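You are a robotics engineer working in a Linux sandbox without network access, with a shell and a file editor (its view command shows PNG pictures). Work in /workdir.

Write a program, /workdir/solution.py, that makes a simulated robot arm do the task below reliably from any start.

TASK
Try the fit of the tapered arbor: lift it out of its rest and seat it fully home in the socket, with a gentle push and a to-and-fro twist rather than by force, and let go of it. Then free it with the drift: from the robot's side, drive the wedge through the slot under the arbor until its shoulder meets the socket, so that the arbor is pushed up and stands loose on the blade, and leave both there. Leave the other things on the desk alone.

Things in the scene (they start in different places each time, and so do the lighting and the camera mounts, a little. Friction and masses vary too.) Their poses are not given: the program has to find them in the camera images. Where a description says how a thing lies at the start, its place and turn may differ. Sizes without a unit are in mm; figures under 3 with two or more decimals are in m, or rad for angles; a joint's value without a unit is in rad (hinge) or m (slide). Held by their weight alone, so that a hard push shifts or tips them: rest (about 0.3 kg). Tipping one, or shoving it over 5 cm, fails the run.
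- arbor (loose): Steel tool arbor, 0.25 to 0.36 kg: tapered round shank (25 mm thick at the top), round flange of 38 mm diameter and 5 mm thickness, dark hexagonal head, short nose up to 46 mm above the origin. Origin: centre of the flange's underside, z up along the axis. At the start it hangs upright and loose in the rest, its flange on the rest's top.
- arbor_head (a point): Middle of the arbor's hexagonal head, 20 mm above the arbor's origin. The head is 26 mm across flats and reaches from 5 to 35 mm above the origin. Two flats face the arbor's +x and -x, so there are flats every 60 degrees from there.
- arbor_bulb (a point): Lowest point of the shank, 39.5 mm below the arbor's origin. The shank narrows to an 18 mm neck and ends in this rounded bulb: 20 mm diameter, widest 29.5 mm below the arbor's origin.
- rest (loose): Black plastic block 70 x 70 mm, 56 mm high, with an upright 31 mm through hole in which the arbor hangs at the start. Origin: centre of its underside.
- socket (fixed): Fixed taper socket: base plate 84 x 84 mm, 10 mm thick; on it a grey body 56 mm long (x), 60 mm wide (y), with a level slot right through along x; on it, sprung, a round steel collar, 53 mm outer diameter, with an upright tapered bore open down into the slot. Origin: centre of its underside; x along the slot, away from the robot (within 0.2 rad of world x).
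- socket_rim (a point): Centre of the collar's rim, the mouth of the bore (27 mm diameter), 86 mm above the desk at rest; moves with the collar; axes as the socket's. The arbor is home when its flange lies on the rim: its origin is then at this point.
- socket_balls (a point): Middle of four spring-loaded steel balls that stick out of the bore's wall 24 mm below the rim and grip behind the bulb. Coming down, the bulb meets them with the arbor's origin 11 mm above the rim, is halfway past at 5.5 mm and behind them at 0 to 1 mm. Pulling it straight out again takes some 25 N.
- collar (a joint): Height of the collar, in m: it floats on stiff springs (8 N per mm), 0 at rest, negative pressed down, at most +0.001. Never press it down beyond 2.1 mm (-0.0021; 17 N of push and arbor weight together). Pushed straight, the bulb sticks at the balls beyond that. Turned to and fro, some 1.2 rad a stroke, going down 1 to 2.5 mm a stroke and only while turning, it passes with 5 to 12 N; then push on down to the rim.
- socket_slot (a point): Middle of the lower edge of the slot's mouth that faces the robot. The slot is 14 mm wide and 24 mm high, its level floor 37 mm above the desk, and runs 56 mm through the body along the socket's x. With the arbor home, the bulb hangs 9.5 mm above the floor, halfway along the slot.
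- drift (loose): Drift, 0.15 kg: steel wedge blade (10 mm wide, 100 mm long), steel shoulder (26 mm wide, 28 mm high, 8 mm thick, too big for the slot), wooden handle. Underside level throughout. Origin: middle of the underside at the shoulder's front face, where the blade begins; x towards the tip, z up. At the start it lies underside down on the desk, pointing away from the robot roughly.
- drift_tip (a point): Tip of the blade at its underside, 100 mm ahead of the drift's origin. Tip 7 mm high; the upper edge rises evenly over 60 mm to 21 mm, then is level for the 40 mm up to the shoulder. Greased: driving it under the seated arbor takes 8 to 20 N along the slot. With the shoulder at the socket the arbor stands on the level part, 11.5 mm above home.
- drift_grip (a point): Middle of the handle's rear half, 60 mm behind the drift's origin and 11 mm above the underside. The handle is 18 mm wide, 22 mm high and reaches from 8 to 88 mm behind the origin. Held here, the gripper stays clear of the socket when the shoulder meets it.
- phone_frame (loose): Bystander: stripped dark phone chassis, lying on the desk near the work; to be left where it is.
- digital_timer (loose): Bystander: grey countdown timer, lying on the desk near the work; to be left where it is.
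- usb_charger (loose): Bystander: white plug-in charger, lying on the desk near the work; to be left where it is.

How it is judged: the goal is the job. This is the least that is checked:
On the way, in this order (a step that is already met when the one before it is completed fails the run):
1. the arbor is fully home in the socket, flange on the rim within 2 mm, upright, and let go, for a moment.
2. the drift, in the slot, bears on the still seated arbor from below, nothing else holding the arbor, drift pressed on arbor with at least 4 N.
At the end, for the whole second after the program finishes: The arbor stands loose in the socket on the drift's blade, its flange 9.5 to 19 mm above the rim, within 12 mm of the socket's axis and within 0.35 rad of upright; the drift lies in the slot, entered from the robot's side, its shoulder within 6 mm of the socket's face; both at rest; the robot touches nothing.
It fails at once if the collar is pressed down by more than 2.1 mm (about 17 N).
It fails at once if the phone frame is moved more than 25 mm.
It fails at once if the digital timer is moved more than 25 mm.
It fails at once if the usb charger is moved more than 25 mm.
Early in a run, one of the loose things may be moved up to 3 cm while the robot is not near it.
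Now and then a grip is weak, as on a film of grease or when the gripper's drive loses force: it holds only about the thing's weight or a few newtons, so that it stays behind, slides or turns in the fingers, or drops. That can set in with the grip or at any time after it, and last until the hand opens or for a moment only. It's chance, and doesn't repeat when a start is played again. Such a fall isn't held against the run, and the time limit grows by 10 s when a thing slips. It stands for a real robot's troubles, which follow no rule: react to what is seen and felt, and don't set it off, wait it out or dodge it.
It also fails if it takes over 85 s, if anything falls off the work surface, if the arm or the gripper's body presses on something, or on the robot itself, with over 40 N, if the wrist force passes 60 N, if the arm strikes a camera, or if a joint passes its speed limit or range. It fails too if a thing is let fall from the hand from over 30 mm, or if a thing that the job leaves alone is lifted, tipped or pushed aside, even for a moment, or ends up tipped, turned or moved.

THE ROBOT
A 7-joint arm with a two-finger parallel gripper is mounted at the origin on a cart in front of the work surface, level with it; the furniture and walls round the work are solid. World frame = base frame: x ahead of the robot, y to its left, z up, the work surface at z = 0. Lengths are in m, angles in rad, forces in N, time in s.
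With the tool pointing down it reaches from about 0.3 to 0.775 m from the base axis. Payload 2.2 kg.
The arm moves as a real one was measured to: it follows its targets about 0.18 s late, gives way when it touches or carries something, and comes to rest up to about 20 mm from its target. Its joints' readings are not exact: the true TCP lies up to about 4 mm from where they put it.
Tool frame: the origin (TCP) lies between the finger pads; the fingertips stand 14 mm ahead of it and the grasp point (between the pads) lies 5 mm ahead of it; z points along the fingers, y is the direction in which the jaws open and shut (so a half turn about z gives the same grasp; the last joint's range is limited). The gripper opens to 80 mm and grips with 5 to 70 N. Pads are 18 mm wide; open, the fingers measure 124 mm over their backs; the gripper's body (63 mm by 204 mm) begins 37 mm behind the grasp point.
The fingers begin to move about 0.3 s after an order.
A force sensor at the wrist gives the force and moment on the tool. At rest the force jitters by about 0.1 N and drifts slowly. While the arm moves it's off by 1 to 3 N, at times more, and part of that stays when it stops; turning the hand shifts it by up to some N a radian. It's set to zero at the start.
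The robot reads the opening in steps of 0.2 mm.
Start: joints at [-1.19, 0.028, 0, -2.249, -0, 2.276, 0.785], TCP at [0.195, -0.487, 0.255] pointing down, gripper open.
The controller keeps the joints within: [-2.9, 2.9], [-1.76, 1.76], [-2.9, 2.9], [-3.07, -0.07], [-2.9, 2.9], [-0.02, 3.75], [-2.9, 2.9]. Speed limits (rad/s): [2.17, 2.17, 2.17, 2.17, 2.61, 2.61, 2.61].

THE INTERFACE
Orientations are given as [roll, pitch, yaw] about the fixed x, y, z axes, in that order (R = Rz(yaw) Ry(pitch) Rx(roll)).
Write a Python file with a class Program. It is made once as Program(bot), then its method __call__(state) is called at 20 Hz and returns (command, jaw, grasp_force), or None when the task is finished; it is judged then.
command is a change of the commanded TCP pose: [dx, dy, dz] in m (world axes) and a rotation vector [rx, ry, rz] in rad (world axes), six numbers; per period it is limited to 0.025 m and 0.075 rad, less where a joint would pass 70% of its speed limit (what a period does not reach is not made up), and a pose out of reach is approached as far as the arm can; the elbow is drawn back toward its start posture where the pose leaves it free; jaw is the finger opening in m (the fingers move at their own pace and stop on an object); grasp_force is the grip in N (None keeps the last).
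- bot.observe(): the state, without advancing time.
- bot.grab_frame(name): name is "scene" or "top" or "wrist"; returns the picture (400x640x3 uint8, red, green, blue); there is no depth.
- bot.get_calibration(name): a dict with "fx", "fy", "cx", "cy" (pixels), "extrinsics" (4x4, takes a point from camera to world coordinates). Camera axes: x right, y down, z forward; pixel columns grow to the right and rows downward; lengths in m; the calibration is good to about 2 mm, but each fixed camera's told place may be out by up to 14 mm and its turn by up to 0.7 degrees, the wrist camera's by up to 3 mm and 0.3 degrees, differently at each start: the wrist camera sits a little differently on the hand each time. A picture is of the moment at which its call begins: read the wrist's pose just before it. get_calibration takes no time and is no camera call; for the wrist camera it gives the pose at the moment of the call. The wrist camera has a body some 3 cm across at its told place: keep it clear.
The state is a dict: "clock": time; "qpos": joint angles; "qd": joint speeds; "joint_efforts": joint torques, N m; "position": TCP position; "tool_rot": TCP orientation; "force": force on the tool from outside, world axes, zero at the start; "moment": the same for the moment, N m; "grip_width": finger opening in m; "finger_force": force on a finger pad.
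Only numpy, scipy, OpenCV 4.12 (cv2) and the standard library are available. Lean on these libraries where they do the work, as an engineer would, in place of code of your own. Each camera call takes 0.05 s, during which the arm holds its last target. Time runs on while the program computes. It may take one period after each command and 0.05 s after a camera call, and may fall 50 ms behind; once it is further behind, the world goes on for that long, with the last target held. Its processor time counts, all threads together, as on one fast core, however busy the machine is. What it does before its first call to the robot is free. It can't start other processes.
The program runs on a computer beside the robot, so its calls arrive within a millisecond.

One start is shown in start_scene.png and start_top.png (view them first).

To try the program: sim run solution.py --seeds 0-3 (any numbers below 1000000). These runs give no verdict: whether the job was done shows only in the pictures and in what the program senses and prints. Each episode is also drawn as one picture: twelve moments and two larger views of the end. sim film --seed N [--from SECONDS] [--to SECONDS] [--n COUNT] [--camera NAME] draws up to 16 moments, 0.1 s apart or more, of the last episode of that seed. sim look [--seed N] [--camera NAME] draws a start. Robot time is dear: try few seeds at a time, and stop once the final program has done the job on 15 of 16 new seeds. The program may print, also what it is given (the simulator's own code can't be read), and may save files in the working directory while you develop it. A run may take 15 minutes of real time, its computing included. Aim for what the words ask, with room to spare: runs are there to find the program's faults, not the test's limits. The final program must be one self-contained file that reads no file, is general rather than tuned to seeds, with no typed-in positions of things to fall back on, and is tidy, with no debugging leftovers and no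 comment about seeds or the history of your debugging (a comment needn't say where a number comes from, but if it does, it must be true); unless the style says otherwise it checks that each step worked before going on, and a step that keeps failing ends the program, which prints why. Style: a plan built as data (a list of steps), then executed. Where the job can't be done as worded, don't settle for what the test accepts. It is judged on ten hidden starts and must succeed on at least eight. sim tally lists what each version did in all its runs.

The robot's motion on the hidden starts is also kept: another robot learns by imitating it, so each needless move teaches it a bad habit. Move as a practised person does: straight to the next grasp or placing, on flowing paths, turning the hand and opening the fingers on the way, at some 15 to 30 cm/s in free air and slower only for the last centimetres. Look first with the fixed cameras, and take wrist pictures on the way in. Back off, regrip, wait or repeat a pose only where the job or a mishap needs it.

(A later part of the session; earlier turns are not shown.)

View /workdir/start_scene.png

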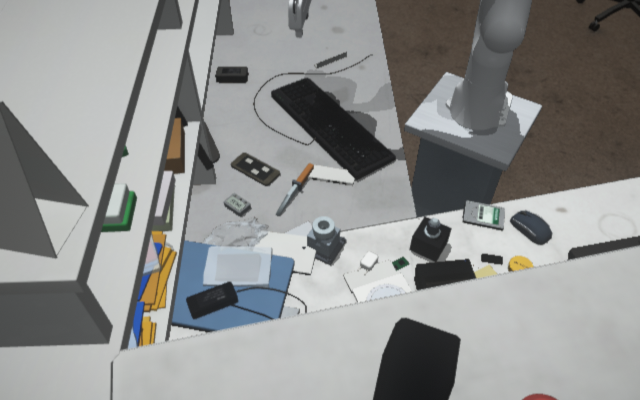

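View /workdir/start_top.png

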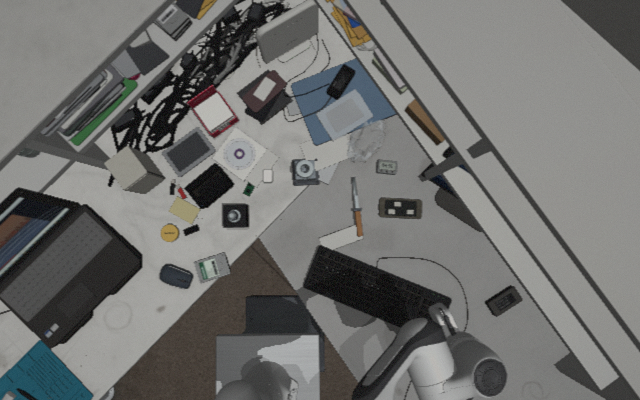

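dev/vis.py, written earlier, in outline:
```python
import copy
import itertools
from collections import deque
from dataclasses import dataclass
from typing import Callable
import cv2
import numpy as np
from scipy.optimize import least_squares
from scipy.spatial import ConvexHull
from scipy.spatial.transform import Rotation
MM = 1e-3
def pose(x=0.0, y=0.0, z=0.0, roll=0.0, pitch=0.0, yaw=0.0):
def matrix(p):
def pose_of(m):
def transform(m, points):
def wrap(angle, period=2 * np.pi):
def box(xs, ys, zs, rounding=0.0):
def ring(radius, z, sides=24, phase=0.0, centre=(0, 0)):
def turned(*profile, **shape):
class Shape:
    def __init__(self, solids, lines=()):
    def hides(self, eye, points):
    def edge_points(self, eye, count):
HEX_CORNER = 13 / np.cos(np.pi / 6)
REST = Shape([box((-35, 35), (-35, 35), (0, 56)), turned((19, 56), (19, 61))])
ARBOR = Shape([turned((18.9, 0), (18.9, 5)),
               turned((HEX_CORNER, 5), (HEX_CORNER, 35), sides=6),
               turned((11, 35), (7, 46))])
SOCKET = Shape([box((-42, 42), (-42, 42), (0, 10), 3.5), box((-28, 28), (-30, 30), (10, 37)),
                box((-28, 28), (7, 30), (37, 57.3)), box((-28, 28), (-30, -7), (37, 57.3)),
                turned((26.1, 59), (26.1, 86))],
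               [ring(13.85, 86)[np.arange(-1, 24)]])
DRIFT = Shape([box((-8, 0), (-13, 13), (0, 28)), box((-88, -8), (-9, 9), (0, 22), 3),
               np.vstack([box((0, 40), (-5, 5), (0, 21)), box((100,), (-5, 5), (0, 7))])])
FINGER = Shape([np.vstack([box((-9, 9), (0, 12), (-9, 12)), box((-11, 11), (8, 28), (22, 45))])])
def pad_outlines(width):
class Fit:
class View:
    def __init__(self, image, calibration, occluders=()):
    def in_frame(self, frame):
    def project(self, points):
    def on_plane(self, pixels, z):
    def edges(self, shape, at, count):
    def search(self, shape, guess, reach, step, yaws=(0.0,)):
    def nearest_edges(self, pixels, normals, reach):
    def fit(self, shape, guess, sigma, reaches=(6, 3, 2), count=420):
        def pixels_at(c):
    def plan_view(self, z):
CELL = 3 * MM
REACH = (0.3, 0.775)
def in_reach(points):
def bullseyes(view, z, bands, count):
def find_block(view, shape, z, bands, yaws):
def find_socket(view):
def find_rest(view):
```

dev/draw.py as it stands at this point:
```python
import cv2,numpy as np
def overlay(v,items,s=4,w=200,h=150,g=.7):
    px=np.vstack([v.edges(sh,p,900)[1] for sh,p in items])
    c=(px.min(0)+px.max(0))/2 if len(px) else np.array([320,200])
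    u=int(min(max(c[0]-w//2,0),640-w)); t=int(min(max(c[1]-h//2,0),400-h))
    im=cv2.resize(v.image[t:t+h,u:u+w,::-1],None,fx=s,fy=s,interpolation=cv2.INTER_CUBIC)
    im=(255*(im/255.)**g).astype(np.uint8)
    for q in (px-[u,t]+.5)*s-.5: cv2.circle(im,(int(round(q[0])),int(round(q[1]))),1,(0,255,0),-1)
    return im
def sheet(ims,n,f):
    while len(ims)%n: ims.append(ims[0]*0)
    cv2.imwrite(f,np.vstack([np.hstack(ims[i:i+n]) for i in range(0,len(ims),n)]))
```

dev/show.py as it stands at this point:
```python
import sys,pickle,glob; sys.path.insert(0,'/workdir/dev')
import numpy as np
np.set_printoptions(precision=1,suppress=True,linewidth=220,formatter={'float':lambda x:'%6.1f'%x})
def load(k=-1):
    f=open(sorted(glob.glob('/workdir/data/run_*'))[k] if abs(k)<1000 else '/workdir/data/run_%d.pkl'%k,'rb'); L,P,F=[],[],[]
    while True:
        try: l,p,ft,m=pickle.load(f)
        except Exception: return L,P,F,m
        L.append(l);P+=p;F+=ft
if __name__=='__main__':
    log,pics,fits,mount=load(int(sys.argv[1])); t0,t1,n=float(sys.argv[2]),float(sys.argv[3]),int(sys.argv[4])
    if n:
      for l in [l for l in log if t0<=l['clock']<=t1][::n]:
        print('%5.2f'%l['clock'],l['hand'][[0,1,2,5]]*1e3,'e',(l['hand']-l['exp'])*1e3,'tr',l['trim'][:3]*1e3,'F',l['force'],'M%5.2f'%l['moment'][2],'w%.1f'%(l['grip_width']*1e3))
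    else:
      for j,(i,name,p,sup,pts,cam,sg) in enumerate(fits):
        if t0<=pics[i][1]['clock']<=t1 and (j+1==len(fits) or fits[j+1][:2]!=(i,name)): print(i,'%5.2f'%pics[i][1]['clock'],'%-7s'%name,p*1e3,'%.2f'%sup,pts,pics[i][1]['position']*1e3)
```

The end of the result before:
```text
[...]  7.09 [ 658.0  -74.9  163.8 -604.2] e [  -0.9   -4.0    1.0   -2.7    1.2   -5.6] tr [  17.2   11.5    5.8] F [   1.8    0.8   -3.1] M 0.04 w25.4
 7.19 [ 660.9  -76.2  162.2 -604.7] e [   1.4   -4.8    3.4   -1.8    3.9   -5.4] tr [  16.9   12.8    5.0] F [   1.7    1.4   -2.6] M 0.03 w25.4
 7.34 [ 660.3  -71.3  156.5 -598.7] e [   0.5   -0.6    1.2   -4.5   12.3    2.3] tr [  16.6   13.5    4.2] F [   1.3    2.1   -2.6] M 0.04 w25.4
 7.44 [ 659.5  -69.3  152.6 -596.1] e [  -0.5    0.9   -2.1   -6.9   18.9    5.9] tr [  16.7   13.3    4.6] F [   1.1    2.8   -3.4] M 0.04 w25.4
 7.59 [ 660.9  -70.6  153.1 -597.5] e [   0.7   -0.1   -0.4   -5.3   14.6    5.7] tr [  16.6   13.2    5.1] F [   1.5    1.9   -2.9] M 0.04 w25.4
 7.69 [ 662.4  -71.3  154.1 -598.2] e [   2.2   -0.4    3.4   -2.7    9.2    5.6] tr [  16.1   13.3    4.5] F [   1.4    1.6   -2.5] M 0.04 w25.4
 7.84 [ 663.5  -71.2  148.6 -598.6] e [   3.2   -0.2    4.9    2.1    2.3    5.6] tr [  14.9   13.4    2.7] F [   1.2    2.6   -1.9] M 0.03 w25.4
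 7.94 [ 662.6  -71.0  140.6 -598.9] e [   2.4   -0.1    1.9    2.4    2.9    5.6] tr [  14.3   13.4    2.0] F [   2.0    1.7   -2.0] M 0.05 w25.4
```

```bash
cd /workdir; python3 dev/show.py -1 8.4 17.5 3;  python3 dev/show.py -1 19 28 2
```

```bash
cd /workdir; cat > dev/pic.py <<'E'
import sys; sys.path.insert(0,'/workdir/dev')
from show import *; import vis,cv2
from draw import sheet
import importlib.util
src=open('/workdir/dev/vis.py').read()
log,pics,fits,mount=load(int(sys.argv[1])); ims=[]
for i in map(int,sys.argv[2:]):
    n,st,c,im=pics[i]; o=(255*(cv2.resize(im[:,:,::-1],None,fx=1.5,fy=1.5,interpolation=cv2.INTER_CUBIC)/255.)**.7).astype(np.uint8)
    for j,(k,name,p,sup,pts,cam,sg) in enumerate(fits):
        if k==i and name!='pads' and (j+1==len(fits) or fits[j+1][:2]!=(k,name)):
            v=vis.View(im,dict(c,extrinsics=cam))
            for q in (v.edges(getattr(vis,name),p,400)[1]+.5)*1.5-.5: o[int(round(q[1])),int(round(q[0]))]=(0,255,0)
    cv2.putText(o,'%d %.2f'%(i,st['clock']),(5,20),0,.6,(0,0,255),2); ims.append(o)
sheet(ims,2,'/workdir/data/m.png')
E
python3 dev/pic.py -1 14 23 35 41 43 50
```

View /workdir/data/m.png

```text
 8.44 [ 661.7  -70.5  118.4 -599.1] e [   1.4   -0.2    0.8    3.0   -0.3    6.3] tr [  12.2   14.1    0.4] F [   1.3    2.2   -3.0] M 0.04 w25.4
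 8.59 [ 660.9  -69.8  115.1 -598.8] e [   0.6    0.5   -1.8    1.9    1.7    6.6] tr [  11.9   14.0    1.0] F [   1.0    2.5   -1.6] M 0.03 w25.4
 8.74 [ 660.9  -69.7  115.1 -595.2] e [   0.6    0.6   -1.6    1.8    1.6  -10.1] tr [  11.7   13.7    1.8] F [   1.2    2.1   -1.9] M 0.01 w25.4
 8.94 [ 660.9  -69.7  115.1 -504.1] e [   0.7    0.7   -0.9    4.4    1.2  -97.2] tr [  11.3   13.4    2.4] F [   0.5    2.3   -3.0] M 0.02 w25.4
 9.09 [ 660.9  -69.7  115.2 -337.2] e [   0.9    0.7   -0.6    6.3   -1.0 -137.9] tr [  10.9   13.0    2.8] F [   1.1    2.5   -2.9] M 0.04 w25.4
 9.24 [ 660.9  -70.1  115.5 -128.7] e [   0.9    0.4   -0.3    7.4   -3.9 -139.3] tr [  10.5   12.8    2.9] F [   1.9    4.1   -2.3] M 0.07 w25.4
 9.39 [ 661.0  -70.4  115.5   89.9] e [   1.1    0.3   -0.0    6.2   -6.0 -130.7] tr [  10.0   12.6    3.0] F [   0.8    4.6   -3.1] M 0.08 w25.4
 9.54 [ 660.9  -70.6  115.1  311.0] e [   0.9    0.2   -0.0    3.8   -5.7 -113.8] tr [   9.6   12.5    3.0] F [   0.9    5.9   -2.3] M 0.09 w25.4
 9.69 [ 660.9  -70.8  114.8  498.0] e [   0.9    0.0    0.0    3.1   -4.7  -56.9] tr [   9.2   12.5    3.0] F [   1.6    6.3   -2.0] M 0.15 w25.4
 9.89 [ 660.8  -71.0  114.7  524.2] e [   0.9   -0.2    0.6    3.7   -4.8   66.4] tr [   8.6   12.6    2.7] F [   0.6    6.6   -2.1] M 0.14 w25.4
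10.04 [ 660.5  -71.0  113.9  410.6] e [   0.5   -0.3    0.2    3.3   -3.2  151.9] tr [   8.3   12.7    2.5] F [   3.6    6.1    0.7] M 0.13 w25.4
10.19 [ 660.4  -70.5  113.4  216.5] e [   0.4    0.1   -0.2    0.9   -1.4  167.9] tr [   8.1   12.7    2.6] F [   2.9    6.2    1.4] M 0.16 w25.4
10.34 [ 660.3  -70.1  113.3    2.0] e [   0.2    0.3   -0.1   -0.7   -0.6  163.4] tr [   8.0   12.6    2.7] F [   3.8    4.1    1.0] M 0.13 w25.4
10.49 [ 660.2  -69.8  113.3 -218.0] e [   0.1    0.5    0.2   -0.6    0.0  152.5] tr [   7.9   12.4    2.6] F [   4.2    4.0    0.8] M 0.12 w25.4
10.64 [ 660.3  -69.6  113.3 -436.7] e [   0.0    0.7    0.7   -0.4    1.4  101.7] tr [   7.9   12.1    2.4] F [   3.8    3.0    0.3] M 0.05 w25.4
10.84 [ 660.3  -69.3  113.4 -527.4] e [   0.1    1.0    1.4   -3.4    0.8   -7.1] tr [   7.9   11.6    1.7] F [   3.8    2.8    0.3] M 0.06 w25.4
10.99 [ 660.3  -69.3  113.4 -467.5] e [   0.2    1.1    1.8   -1.8    0.9 -128.2] tr [   7.8   11.1    0.9] F [   3.3    2.4    0.7] M-0.06 w25.4
11.14 [ 660.2  -69.7  113.3 -290.5] e [   0.2    0.8    1.9    0.2    0.5 -161.2] tr [   7.7   10.7    0.1] F [   3.2    4.0    0.5] M-0.04 w25.4
11.29 [ 660.2  -70.1  113.4  -79.8] e [   0.2    0.5    2.1    1.7   -0.4 -160.4] tr [   7.6   10.4   -0.8] F [   2.7    5.3    0.3] M-0.01 w25.4
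11.44 [ 660.3  -70.4  113.3  139.4] e [   0.3    0.3    2.4    1.4   -0.6 -151.2] tr [   7.5   10.3   -1.8] F [   2.8    5.1    0.3] M 0.01 w25.4
11.59 [ 660.4  -70.7  113.2  360.4] e [   0.5    0.2    2.7    0.3    0.2 -121.9] tr [   7.3   10.2   -3.0] F [   1.9    6.9    1.3] M 0.02 w25.4
11.74 [ 660.6  -71.0  112.9  516.3] e [   0.7   -0.1    2.8    2.3   -0.7  -44.6] tr [   7.0   10.2   -4.3] F [   2.1    7.3    2.4] M 0.07 w25.4
11.94 [ 660.6  -71.1  112.8  502.5] e [   0.7   -0.3    3.3    2.0   -0.7  106.3] tr [   6.6   10.3   -6.2] F [   2.0    7.8    3.3] M 0.21 w25.4
12.09 [ 660.5  -70.8  112.0  353.0] e [   0.5   -0.2    2.8    1.9   -1.2  164.3] tr [   6.3   10.4   -7.5] F [   1.9    7.3    5.4] M 0.22 w25.4
12.24 [ 660.3  -70.5  111.3  150.2] e [   0.3    0.1    2.2    0.8   -0.9  171.6] tr [   6.1   10.4   -7.9] F [   1.2    6.6    8.7] M 0.24 w25.4
12.39 [ 660.3  -70.3  111.0  -66.3] e [   0.2    0.1    1.9    0.4   -0.6  165.0] tr [   6.0   10.4   -8.6] F [   2.4    5.0    7.1] M 0.22 w25.4
12.54 [ 660.3  -70.2  111.1 -286.8] e [   0.1    0.2    1.1    0.9   -0.2  148.7] tr [   6.0   10.3   -9.3] F [   1.9    4.7    4.8] M 0.21 w25.4
12.69 [ 660.4  -69.9  111.1 -487.1] e [   0.2    0.4    0.3    0.0    0.6   78.5] tr [   5.9   10.2   -9.5] F [   2.0    3.9    3.9] M 0.13 w25.4
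12.89 [ 660.4  -69.7  111.0 -523.7] e [   0.2    0.6    0.5   -2.1    0.1  -55.2] tr [   5.8    9.8   -9.8] F [   2.2    3.4    3.4] M-0.01 w25.4
13.04 [ 660.2  -69.8  110.7 -420.8] e [   0.1    0.6    0.6   -1.3    0.3 -151.4] tr [   5.7    9.6  -10.0] F [   1.2    4.0    5.8] M-0.14 w25.4
13.19 [ 660.0  -70.0  110.3 -228.9] e [  -0.1    0.5    0.3   -1.0    0.6 -169.5] tr [   5.7    9.3  -10.2] F [   1.7    5.4    6.3] M-0.13 w25.4
13.34 [ 659.9  -70.3  110.2  -14.5] e [  -0.1    0.3    0.4   -0.0    0.7 -165.1] tr [   5.7    9.1  -10.3] F [   2.7    5.5    3.7] M-0.11 w25.4
13.49 [ 659.9  -70.6  109.9  205.4] e [  -0.1    0.2    0.4    0.2    1.3 -154.3] tr [   5.8    9.0  -10.5] F [   1.1    6.6    4.3] M-0.09 w25.4
13.64 [ 660.1  -70.9  109.5  424.3] e [   0.2   -0.0    0.5    0.2    1.4 -103.4] tr [   5.7    9.0  -10.7] F [   1.6    7.5    3.8] M-0.03 w25.4
13.84 [ 660.1  -71.2  109.1  519.9] e [   0.2   -0.3    0.7    2.1   -1.4   10.3] tr [   5.6    9.2  -11.1] F [   1.2    8.0    4.1] M 0.07 w25.4
13.99 [ 660.2  -71.4  109.0  464.8] e [   0.2   -0.6    1.0    0.8   -1.6  136.2] tr [   5.5    9.4  -11.5] F [   2.5    7.9    4.6] M 0.26 w25.4
14.14 [ 660.3  -71.3  108.5  290.3] e [   0.3   -0.7    0.7   -0.3   -3.4  171.6] tr [   5.4    9.7  -11.9] F [   2.4    6.9    5.9] M 0.24 w25.4
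14.29 [ 660.1  -70.9  107.9   80.2] e [   0.1   -0.4    0.2   -0.6   -3.2  171.6] tr [   5.3    9.9  -12.0] F [   2.6    6.1    4.8] M 0.25 w25.4
14.44 [ 659.9  -70.6  107.1 -138.9] e [  -0.3   -0.2   -0.2    1.0   -2.4  162.4] tr [   5.4   10.0  -12.0] F [   3.5    5.6    3.1] M 0.21 w25.4
14.59 [ 659.8  -70.2  106.1 -360.8] e [  -0.4    0.1   -0.8    3.0   -0.7  132.2] tr [   5.6   10.0  -11.7] F [   4.3    4.7    2.5] M 0.17 w25.4
14.74 [ 660.0  -69.7  105.1 -520.2] e [  -0.3    0.6   -1.4    0.8   -0.3   51.4] tr [   5.7    9.9  -11.2] F [   4.5    3.4    3.0] M 0.03 w25.4
14.94 [ 660.0  -69.5  105.0 -508.9] e [  -0.2    0.8   -0.9    0.6   -0.5 -102.0] tr [   5.9    9.4  -10.6] F [   3.3    3.3    2.0] M-0.12 w25.4
15.09 [ 659.8  -69.4  104.0 -359.2] e [  -0.3    1.1   -1.6   -1.9   -1.7 -159.9] tr [   6.0    8.9  -10.0] F [   5.2    3.6    2.2] M-0.07 w25.4
15.24 [ 659.6  -69.6  103.3 -155.1] e [  -0.4    0.9   -2.2   -2.9   -1.3 -165.8] tr [   6.1    8.5   -9.0] F [   4.5    5.6    2.2] M-0.08 w25.4
15.39 [ 659.7  -70.0  103.3   62.0] e [  -0.3    0.7   -2.0   -2.7   -1.0 -158.7] tr [   6.3    8.1   -8.1] F [   4.7    6.3    2.7] M-0.06 w25.4
15.54 [ 659.9  -70.4  103.6  282.8] e [  -0.1    0.4   -1.2   -2.6   -0.4 -142.0] tr [   6.3    7.9   -7.4] F [   4.1    7.3    0.2] M-0.03 w25.4
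15.69 [ 660.2  -70.7  103.4  488.6] e [   0.2    0.2   -0.9   -1.7    0.1  -72.9] tr [   6.3    7.8   -6.9] F [   3.2    8.3    0.4] M 0.03 w25.4
15.84 [ 660.3  -70.9  103.5  570.9] e [   0.3   -0.0   -0.4    0.9   -1.2  -23.4] tr [   6.1    7.8   -6.7] F [   3.0    7.4    0.5] M-0.00 w25.4
15.99 [ 660.3  -70.9  103.5  585.0] e [   0.4   -0.0   -0.0    1.1   -1.4   -9.6] tr [   6.0    7.8   -6.6] F [   2.6    7.5    0.9] M 0.00 w25.4
16.14 [ 660.3  -70.9  103.4  587.8] e [   0.4   -0.0    0.4    1.1   -1.5   -6.8] tr [   5.8    7.8   -6.7] F [   2.4    7.4    1.3] M-0.03 w25.4
16.29 [ 660.3  -71.0  103.3  590.1] e [   0.4   -0.0    0.8    1.2   -1.4   -4.5] tr [   5.6    7.8   -7.0] F [   2.3    7.7    1.9] M-0.01 w25.4
16.44 [ 660.3  -71.0  103.2  592.3] e [   0.4   -0.1    1.1    1.1   -1.3   -2.4] tr [   5.4    7.9   -7.5] F [   2.1    8.0    2.4] M-0.02 w25.4
16.59 [ 660.3  -71.0  103.1  593.9] e [   0.4   -0.0    1.5   -0.5   -0.0   -0.8] tr [   5.3    7.9   -8.1] F [   1.8    8.1    3.0] M-0.02 w25.4
16.74 [ 660.3  -70.9  103.0  595.8] e [   0.4    0.0    1.8   -2.6    1.7    1.2] tr [   5.1    7.9   -8.8] F [   1.6    8.4    3.9] M-0.01 w25.4
16.89 [ 660.4  -70.9  102.9  597.3] e [   0.4    0.1    2.1   -4.2    3.1    2.7] tr [   4.9    7.9   -9.7] F [   1.4    8.6    4.6] M-0.02 w25.4
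17.04 [ 660.4  -70.8  102.8  598.3] e [   0.4    0.1    2.5   -5.3    4.0    3.6] tr [   4.7    7.8  -10.8] F [   0.9    8.6    5.4] M-0.02 w25.4
17.19 [ 660.3  -70.8  102.7  598.0] e [   0.4    0.1    2.1   -4.3    3.3    3.4] tr [   4.5    7.8  -11.8] F [   0.7    9.0    5.8] M-0.01 w25.4
17.34 [ 658.6  -72.5  100.3  599.4] e [  -1.3   -1.6   -2.2   -2.1    7.5    4.8] tr [   4.6    8.1  -11.8] F [   0.3    6.2   -0.9] M 0.08 w31.8
19.04 [ 524.6 -209.0   89.0   44.2] e [   9.6   12.7   10.9  -10.4   68.1   93.2] tr [  -1.4    5.8   -6.4] F [  -1.6    3.1    0.7] M 0.03 w40.0
19.14 [ 521.1 -208.3   83.2   21.4] e [   8.3   15.5    7.0  -10.7   53.9   79.8] tr [  -3.9    1.5   -8.7] F [  -0.6    4.5    0.7] M 0.11 w40.0
19.29 [ 520.2 -212.3   82.6  -13.8] e [   7.5   11.7    6.6   -0.4   27.2   45.4] tr [  -7.3   -4.5  -11.4] F [   0.1    4.8    0.5] M 0.08 w40.0
19.39 [ 519.7 -218.2   84.6  -18.3] e [   6.7    6.0    8.9   -1.7   16.9   40.9] tr [  -9.4   -6.7  -13.9] F [   0.4    3.2    1.8] M 0.05 w40.0
19.54 [ 517.1 -221.2   80.0   -8.7] e [   1.2    5.5    8.3  -15.5   12.7   51.9] tr [ -10.3   -8.3  -16.9] F [  -1.1    3.2    1.3] M 0.04 w40.0
19.64 [ 517.4 -219.6   73.5  -10.9] e [  -3.0   10.8    7.5  -13.2   13.2   51.4] tr [ -10.0   -9.8  -18.2] F [  -1.9    5.2    2.0] M 0.12 w40.0
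19.79 [ 524.8 -228.6   63.8  -25.2] e [  -3.9    8.3    8.2   -8.6   10.2   40.6] tr [  -9.1  -12.0  -19.9] F [   0.4    3.8    1.6] M 0.08 w40.0
19.89 [ 530.8 -237.2   57.4  -34.9] e [  -3.5    4.1    8.9   -8.3    5.8   33.4] tr [  -8.6  -12.8  -21.2] F [  -0.4    4.0    2.3] M 0.01 w40.0
20.04 [ 538.9 -240.7   42.7  -44.1] e [  -3.6    7.0    4.3    1.1    4.9   27.9] tr [  -7.7  -14.2  -22.6] F [  -0.9    4.5    1.3] M 0.06 w40.0
20.14 [ 543.4 -242.0   34.3  -45.7] e [  -3.2    8.8    1.8    3.6    5.1   28.2] tr [  -7.0  -15.9  -23.0] F [  -0.7    5.7    1.2] M 0.13 w40.0
20.29 [ 550.7 -252.6   28.1  -48.1] e [   1.6   -0.1    3.5   -5.8   -1.6   26.9] tr [  -7.2  -16.7  -24.0] F [   0.1    4.1    1.2] M 0.03 w40.0
20.39 [ 551.5 -254.4   24.0  -48.7] e [   2.2   -1.9    4.3   -4.9   -1.8   26.5] tr [  -7.8  -16.2  -25.1] F [  -0.6    3.5    2.1] M 0.03 w40.0
20.54 [ 550.6 -247.8   13.3  -49.7] e [   1.2    4.7   -2.1    3.9    0.3   26.0] tr [  -8.4  -17.6  -24.9] F [   0.1    4.8    1.9] M 0.08 w40.0
20.64 [ 551.4 -248.5   12.6  -49.6] e [   2.0    3.8   -2.5   -0.1   -4.2   26.2] tr [  -9.0  -18.9  -24.1] F [  -1.4    5.9    3.1] M 0.25 w40.0
20.79 [ 552.3 -253.3   13.5  -51.8] e [   2.9   -1.3   -2.3   -5.1   -8.0   23.8] tr [ -10.3  -18.7  -23.2] F [  -0.6    4.1    2.2] M 0.05 w40.0
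20.89 [ 552.4 -254.0   13.5  -53.2] e [   3.1   -2.1   -2.3   -4.9   -8.9   22.3] tr [ -11.2  -18.0  -22.5] F [  -0.9    3.6    1.3] M 0.05 w40.0
21.04 [ 554.1 -252.9   14.3  -55.0] e [   4.8   -0.9   -1.0   -1.9  -12.1   20.7] tr [ -13.3  -17.6  -21.9] F [  -0.4    4.4    1.7] M 0.08 w40.0
21.14 [ 553.9 -253.2   14.0  -54.5] e [   4.7   -1.1   -1.3   -1.9  -12.2   21.2] tr [ -14.7  -17.3  -21.6] F [  -0.2    4.2    1.3] M 0.06 w40.0
21.29 [ 552.6 -253.9   12.9  -55.7] e [   3.3   -2.0   -3.0   -1.3  -10.6   19.7] tr [ -16.2  -16.4  -20.3] F [   0.3    4.6    2.5] M 0.07 w40.0
21.39 [ 552.9 -253.5   13.2  -57.5] e [   3.6   -1.8   -2.8    0.7  -10.9   17.9] tr [ -17.3  -15.8  -19.5] F [  -0.3    4.0    1.8] M 0.05 w40.0
21.54 [ 551.4 -252.5   13.6  -58.1] e [   2.2   -0.9   -2.2    3.3   -7.7   17.5] tr [ -18.5  -15.4  -18.4] F [  -0.3    4.5    1.6] M 0.08 w40.0
21.64 [ 550.2 -252.5   13.5  -58.1] e [   1.0   -0.8   -2.2    3.5   -5.0   17.5] tr [ -18.9  -15.1  -17.8] F [  -0.3    4.4    1.6] M 0.07 w40.0
21.79 [ 550.3 -252.5   14.0  -58.2] e [   1.2   -1.0   -1.9    2.7   -2.2   16.8] tr [ -19.3  -14.7  -16.8] F [  -0.0    4.4    1.5] M 0.07 w40.0
21.89 [ 550.7 -251.8   14.9  -57.7] e [   1.6   -0.3   -1.1    2.0   -2.2   17.1] tr [ -19.8  -14.5  -16.4] F [  -0.4    4.1    1.7] M 0.06 w40.0
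21.99 [ 550.2 -251.0   15.6  -56.9] e [   1.1    0.5   -0.4    2.2   -1.8   17.9] tr [ -20.2  -14.6  -16.3] F [  -0.5    4.3    1.5] M 0.08 w40.0
22.09 [ 549.2 -251.3   15.6  -56.6] e [   0.1    0.2   -0.4    1.7   -0.8   18.3] tr [ -20.3  -14.7  -16.1] F [  -0.2    4.5    1.6] M 0.07 w37.9
22.19 [ 548.9 -252.2   15.4  -57.3] e [  -0.2   -0.7   -0.6    1.0   -0.6   17.6] tr [ -20.3  -14.6  -16.0] F [  -0.4    4.2    1.4] M 0.06 w29.1
22.29 [ 549.1 -252.0   15.4  -57.9] e [  -0.0   -0.5   -0.6    1.2   -0.6   17.0] tr [ -20.2  -14.4  -15.8] F [  -0.2    4.6    1.1] M 0.13 w19.3
22.39 [ 549.2 -251.1   15.4  -58.2] e [   0.1    0.4   -0.6    1.9   -0.1   16.7] tr [ -20.3  -14.5  -15.6] F [  -0.1    4.2    0.8] M 0.04 w17.5
22.49 [ 549.1 -251.1   15.4  -57.7] e [   0.1    0.4   -0.6    1.8   -0.1   17.2] tr [ -20.3  -14.6  -15.5] F [  -0.3    4.7    1.5] M 0.12 w17.5
22.59 [ 549.1 -251.1   15.4  -57.5] e [   0.0    0.4   -0.6    2.1   -0.4   17.4] tr [ -20.3  -14.7  -15.3] F [  -0.1    4.6    1.1] M 0.10 w17.5
22.69 [ 549.0 -251.1   15.5  -57.8] e [  -0.1    0.4   -1.2    2.2   -0.2   17.1] tr [ -20.3  -14.8  -15.0] F [  -0.1    4.2    0.3] M 0.08 w17.5
22.79 [ 548.9 -251.2   16.7  -58.6] e [  -0.2    0.3   -4.2    3.0    0.8   16.3] tr [ -20.2  -14.9  -14.3] F [  -0.4    4.3   -0.6] M 0.07 w17.5
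22.89 [ 549.6 -251.5   22.2  -58.7] e [   0.6   -0.1   -8.2    3.1    1.0   15.9] tr [ -20.3  -14.9  -13.3] F [   0.3    4.8   -1.1] M 0.08 w17.5
22.99 [ 550.7 -251.5   34.2  -54.3] e [   3.5   -2.2   -8.4   -0.2    0.7   15.2] tr [ -20.6  -14.7  -12.4] F [   0.6    3.7   -0.5] M 0.01 w17.5
23.14 [ 546.2 -241.9   58.3  -30.7] e [  10.4   -5.5    0.5   -2.7   -5.3    7.5] tr [ -21.5  -14.2  -12.1] F [   0.6    4.2    0.6] M 0.09 w17.5
23.24 [ 535.3 -231.1   66.9   -8.2] e [  11.9   -8.9    0.9   -2.1   -1.2   -5.3] tr [ -22.1  -13.8  -12.2] F [   0.7    2.7    1.5] M-0.05 w17.5
23.39 [ 510.0 -201.1   72.8   51.2] e [   5.9   -2.3   -6.1   20.8    9.3   -8.3] tr [ -22.7  -13.5  -11.8] F [  -1.5    5.8   -0.3] M 0.19 w17.5
23.49 [ 497.9 -186.2   82.2   86.6] e [   5.5   -3.3   -5.7   25.9    2.7  -18.1] tr [ -23.0  -13.3  -11.5] F [  -1.3    3.4   -2.4] M 0.07 w17.5
23.64 [ 486.1 -167.6  101.0  150.4] e [   6.3   -8.4    4.9   11.2  -12.8   -6.7] tr [ -23.7  -12.5  -11.8] F [  -1.4    4.1    1.3] M 0.05 w17.5
23.74 [ 475.0 -152.4  101.2  177.5] e [  -1.7   -8.4    5.3    5.3    4.5    6.6] tr [ -23.8  -11.7  -12.3] F [  -1.4    3.1    1.2] M 0.05 w17.5
23.89 [ 470.1 -123.8   92.9  196.5] e [  -6.1   -1.7    1.6    8.3   20.9   24.3] tr [ -22.9  -11.2  -12.7] F [  -1.1    5.5   -1.1] M 0.13 w17.5
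23.99 [ 474.7 -108.0   91.9  200.3] e [  -1.3    1.0    3.7   10.9   18.6   29.6] tr [ -22.6  -11.3  -13.0] F [   0.5    7.4   -0.1] M 0.18 w17.5
24.14 [ 474.0  -98.7   89.9  200.0] e [  -2.5   -0.7    8.4   -4.7    5.7   28.8] tr [ -22.2  -11.2  -15.2] F [  -0.8    5.6    0.6] M 0.10 w17.5
24.24 [ 467.9  -97.2   84.7  200.9] e [  -9.5   -0.7    9.9  -15.9    8.5   27.5] tr [ -20.6  -11.0  -17.1] F [  -1.5    4.7    0.9] M 0.10 w17.5
24.39 [ 469.3  -93.6   72.9  201.8] e [  -9.4    2.1    8.2  -17.9   16.3   28.7] tr [ -17.3  -11.5  -20.0] F [  -1.2    4.7   -0.6] M 0.10 w17.5
24.49 [ 474.2  -91.2   66.2  199.7] e [  -4.9    3.8    5.3  -10.7   15.1   28.8] tr [ -15.7  -12.5  -21.7] F [   1.1    5.8   -0.7] M 0.13 w17.5
24.64 [ 474.2  -94.1   60.5  189.2] e [  -4.9    0.6    0.9   -4.3    8.0   19.9] tr [ -13.6  -13.2  -22.5] F [  -0.6    5.1   -0.6] M 0.10 w17.5
24.74 [ 473.1  -96.9   59.0  187.0] e [  -6.1   -2.3   -0.6   -4.5    6.6   17.6] tr [ -11.8  -12.7  -22.4] F [  -0.7    4.4   -0.5] M 0.04 w17.5
24.89 [ 476.0  -95.4   60.0  189.8] e [  -3.2   -0.7    0.5   -5.4    3.4   20.0] tr [ -10.0  -12.1  -22.5] F [  -0.3    4.6   -0.1] M 0.07 w17.5
24.99 [ 478.5  -92.9   60.7  192.7] e [  -0.7    1.8    1.2   -5.1    0.8   22.6] tr [  -9.6  -12.5  -22.8] F [   0.4    5.2   -0.2] M 0.11 w17.5
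25.14 [ 477.9  -94.6   60.0  196.1] e [  -1.3    0.1    0.5   -6.1    0.2   26.0] tr [  -9.2  -12.8  -23.2] F [   0.1    4.9    0.5] M 0.08 w17.5
25.24 [ 476.9  -96.9   59.1  195.2] e [  -2.3   -2.2   -0.4   -7.3    1.5   25.1] tr [  -8.5  -12.3  -23.1] F [  -0.9    4.4    0.2] M 0.04 w17.5
25.39 [ 478.0  -95.6   59.4  192.8] e [  -1.2   -0.9   -0.1   -4.6   -0.2   22.5] tr [  -7.8  -11.7  -23.0] F [  -1.0    4.9    0.0] M 0.09 w17.5
25.49 [ 479.1  -94.0   59.9  193.5] e [  -0.1    0.7    0.4   -2.9   -2.0   23.0] tr [  -7.8  -11.8  -23.1] F [  -0.3    5.1   -0.2] M 0.09 w17.5
25.64 [ 479.0  -94.3   59.8  195.7] e [  -0.2    0.4    0.3   -2.5   -2.3   25.1] tr [  -7.7  -12.1  -23.3] F [  -0.5    4.7   -0.0] M 0.10 w17.5
25.74 [ 478.7  -95.2   59.6  195.4] e [  -0.5   -0.5    0.0   -2.8   -1.5   24.7] tr [  -7.6  -12.0  -23.3] F [  -0.4    4.6   -0.1] M 0.07 w17.5
25.84 [ 478.9  -95.2   59.7  194.2] e [  -0.8   -0.5    0.2   -1.8   -1.7   23.3] tr [  -7.4  -11.9  -23.4] F [  -0.3    5.1   -0.1] M 0.08 w17.5
25.94 [ 480.1  -94.8   60.2  193.8] e [  -1.2   -0.4    0.7   -1.2   -3.3   22.7] tr [  -7.1  -11.7  -23.5] F [  -0.5    5.0    0.1] M 0.09 w17.5
26.04 [ 482.3  -94.7   60.6  193.9] e [  -1.8   -0.7    1.0   -2.1   -5.5   22.6] tr [  -6.6  -11.6  -23.8] F [  -0.5    4.5    0.2] M 0.08 w17.5
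26.19 [ 487.7  -93.7   60.4  194.6] e [  -1.5   -0.6    0.9   -3.9   -9.5   23.3] tr [  -6.0  -11.3  -24.2] F [  -0.7    4.9   -0.2] M 0.08 w17.5
26.29 [ 491.1  -92.2   59.9  194.8] e [  -1.5    0.3    0.4   -2.1   -9.0   23.6] tr [  -5.6  -11.3  -24.3] F [  -0.6    4.8   -0.2] M 0.08 w17.5
26.39 [ 491.7  -92.2   58.0  194.3] e [  -4.4   -0.2   -1.3    1.3    0.6   23.0] tr [  -4.6  -11.3  -24.1] F [  -6.1    4.2    1.0] M 0.19 w17.5
26.49 [ 492.3  -93.0   56.6  194.5] e [  -5.6   -1.3   -2.4    1.9    7.8   23.2] tr [  -3.8  -11.2  -23.8] F [ -10.8    3.5    2.2] M 0.28 w17.5
```

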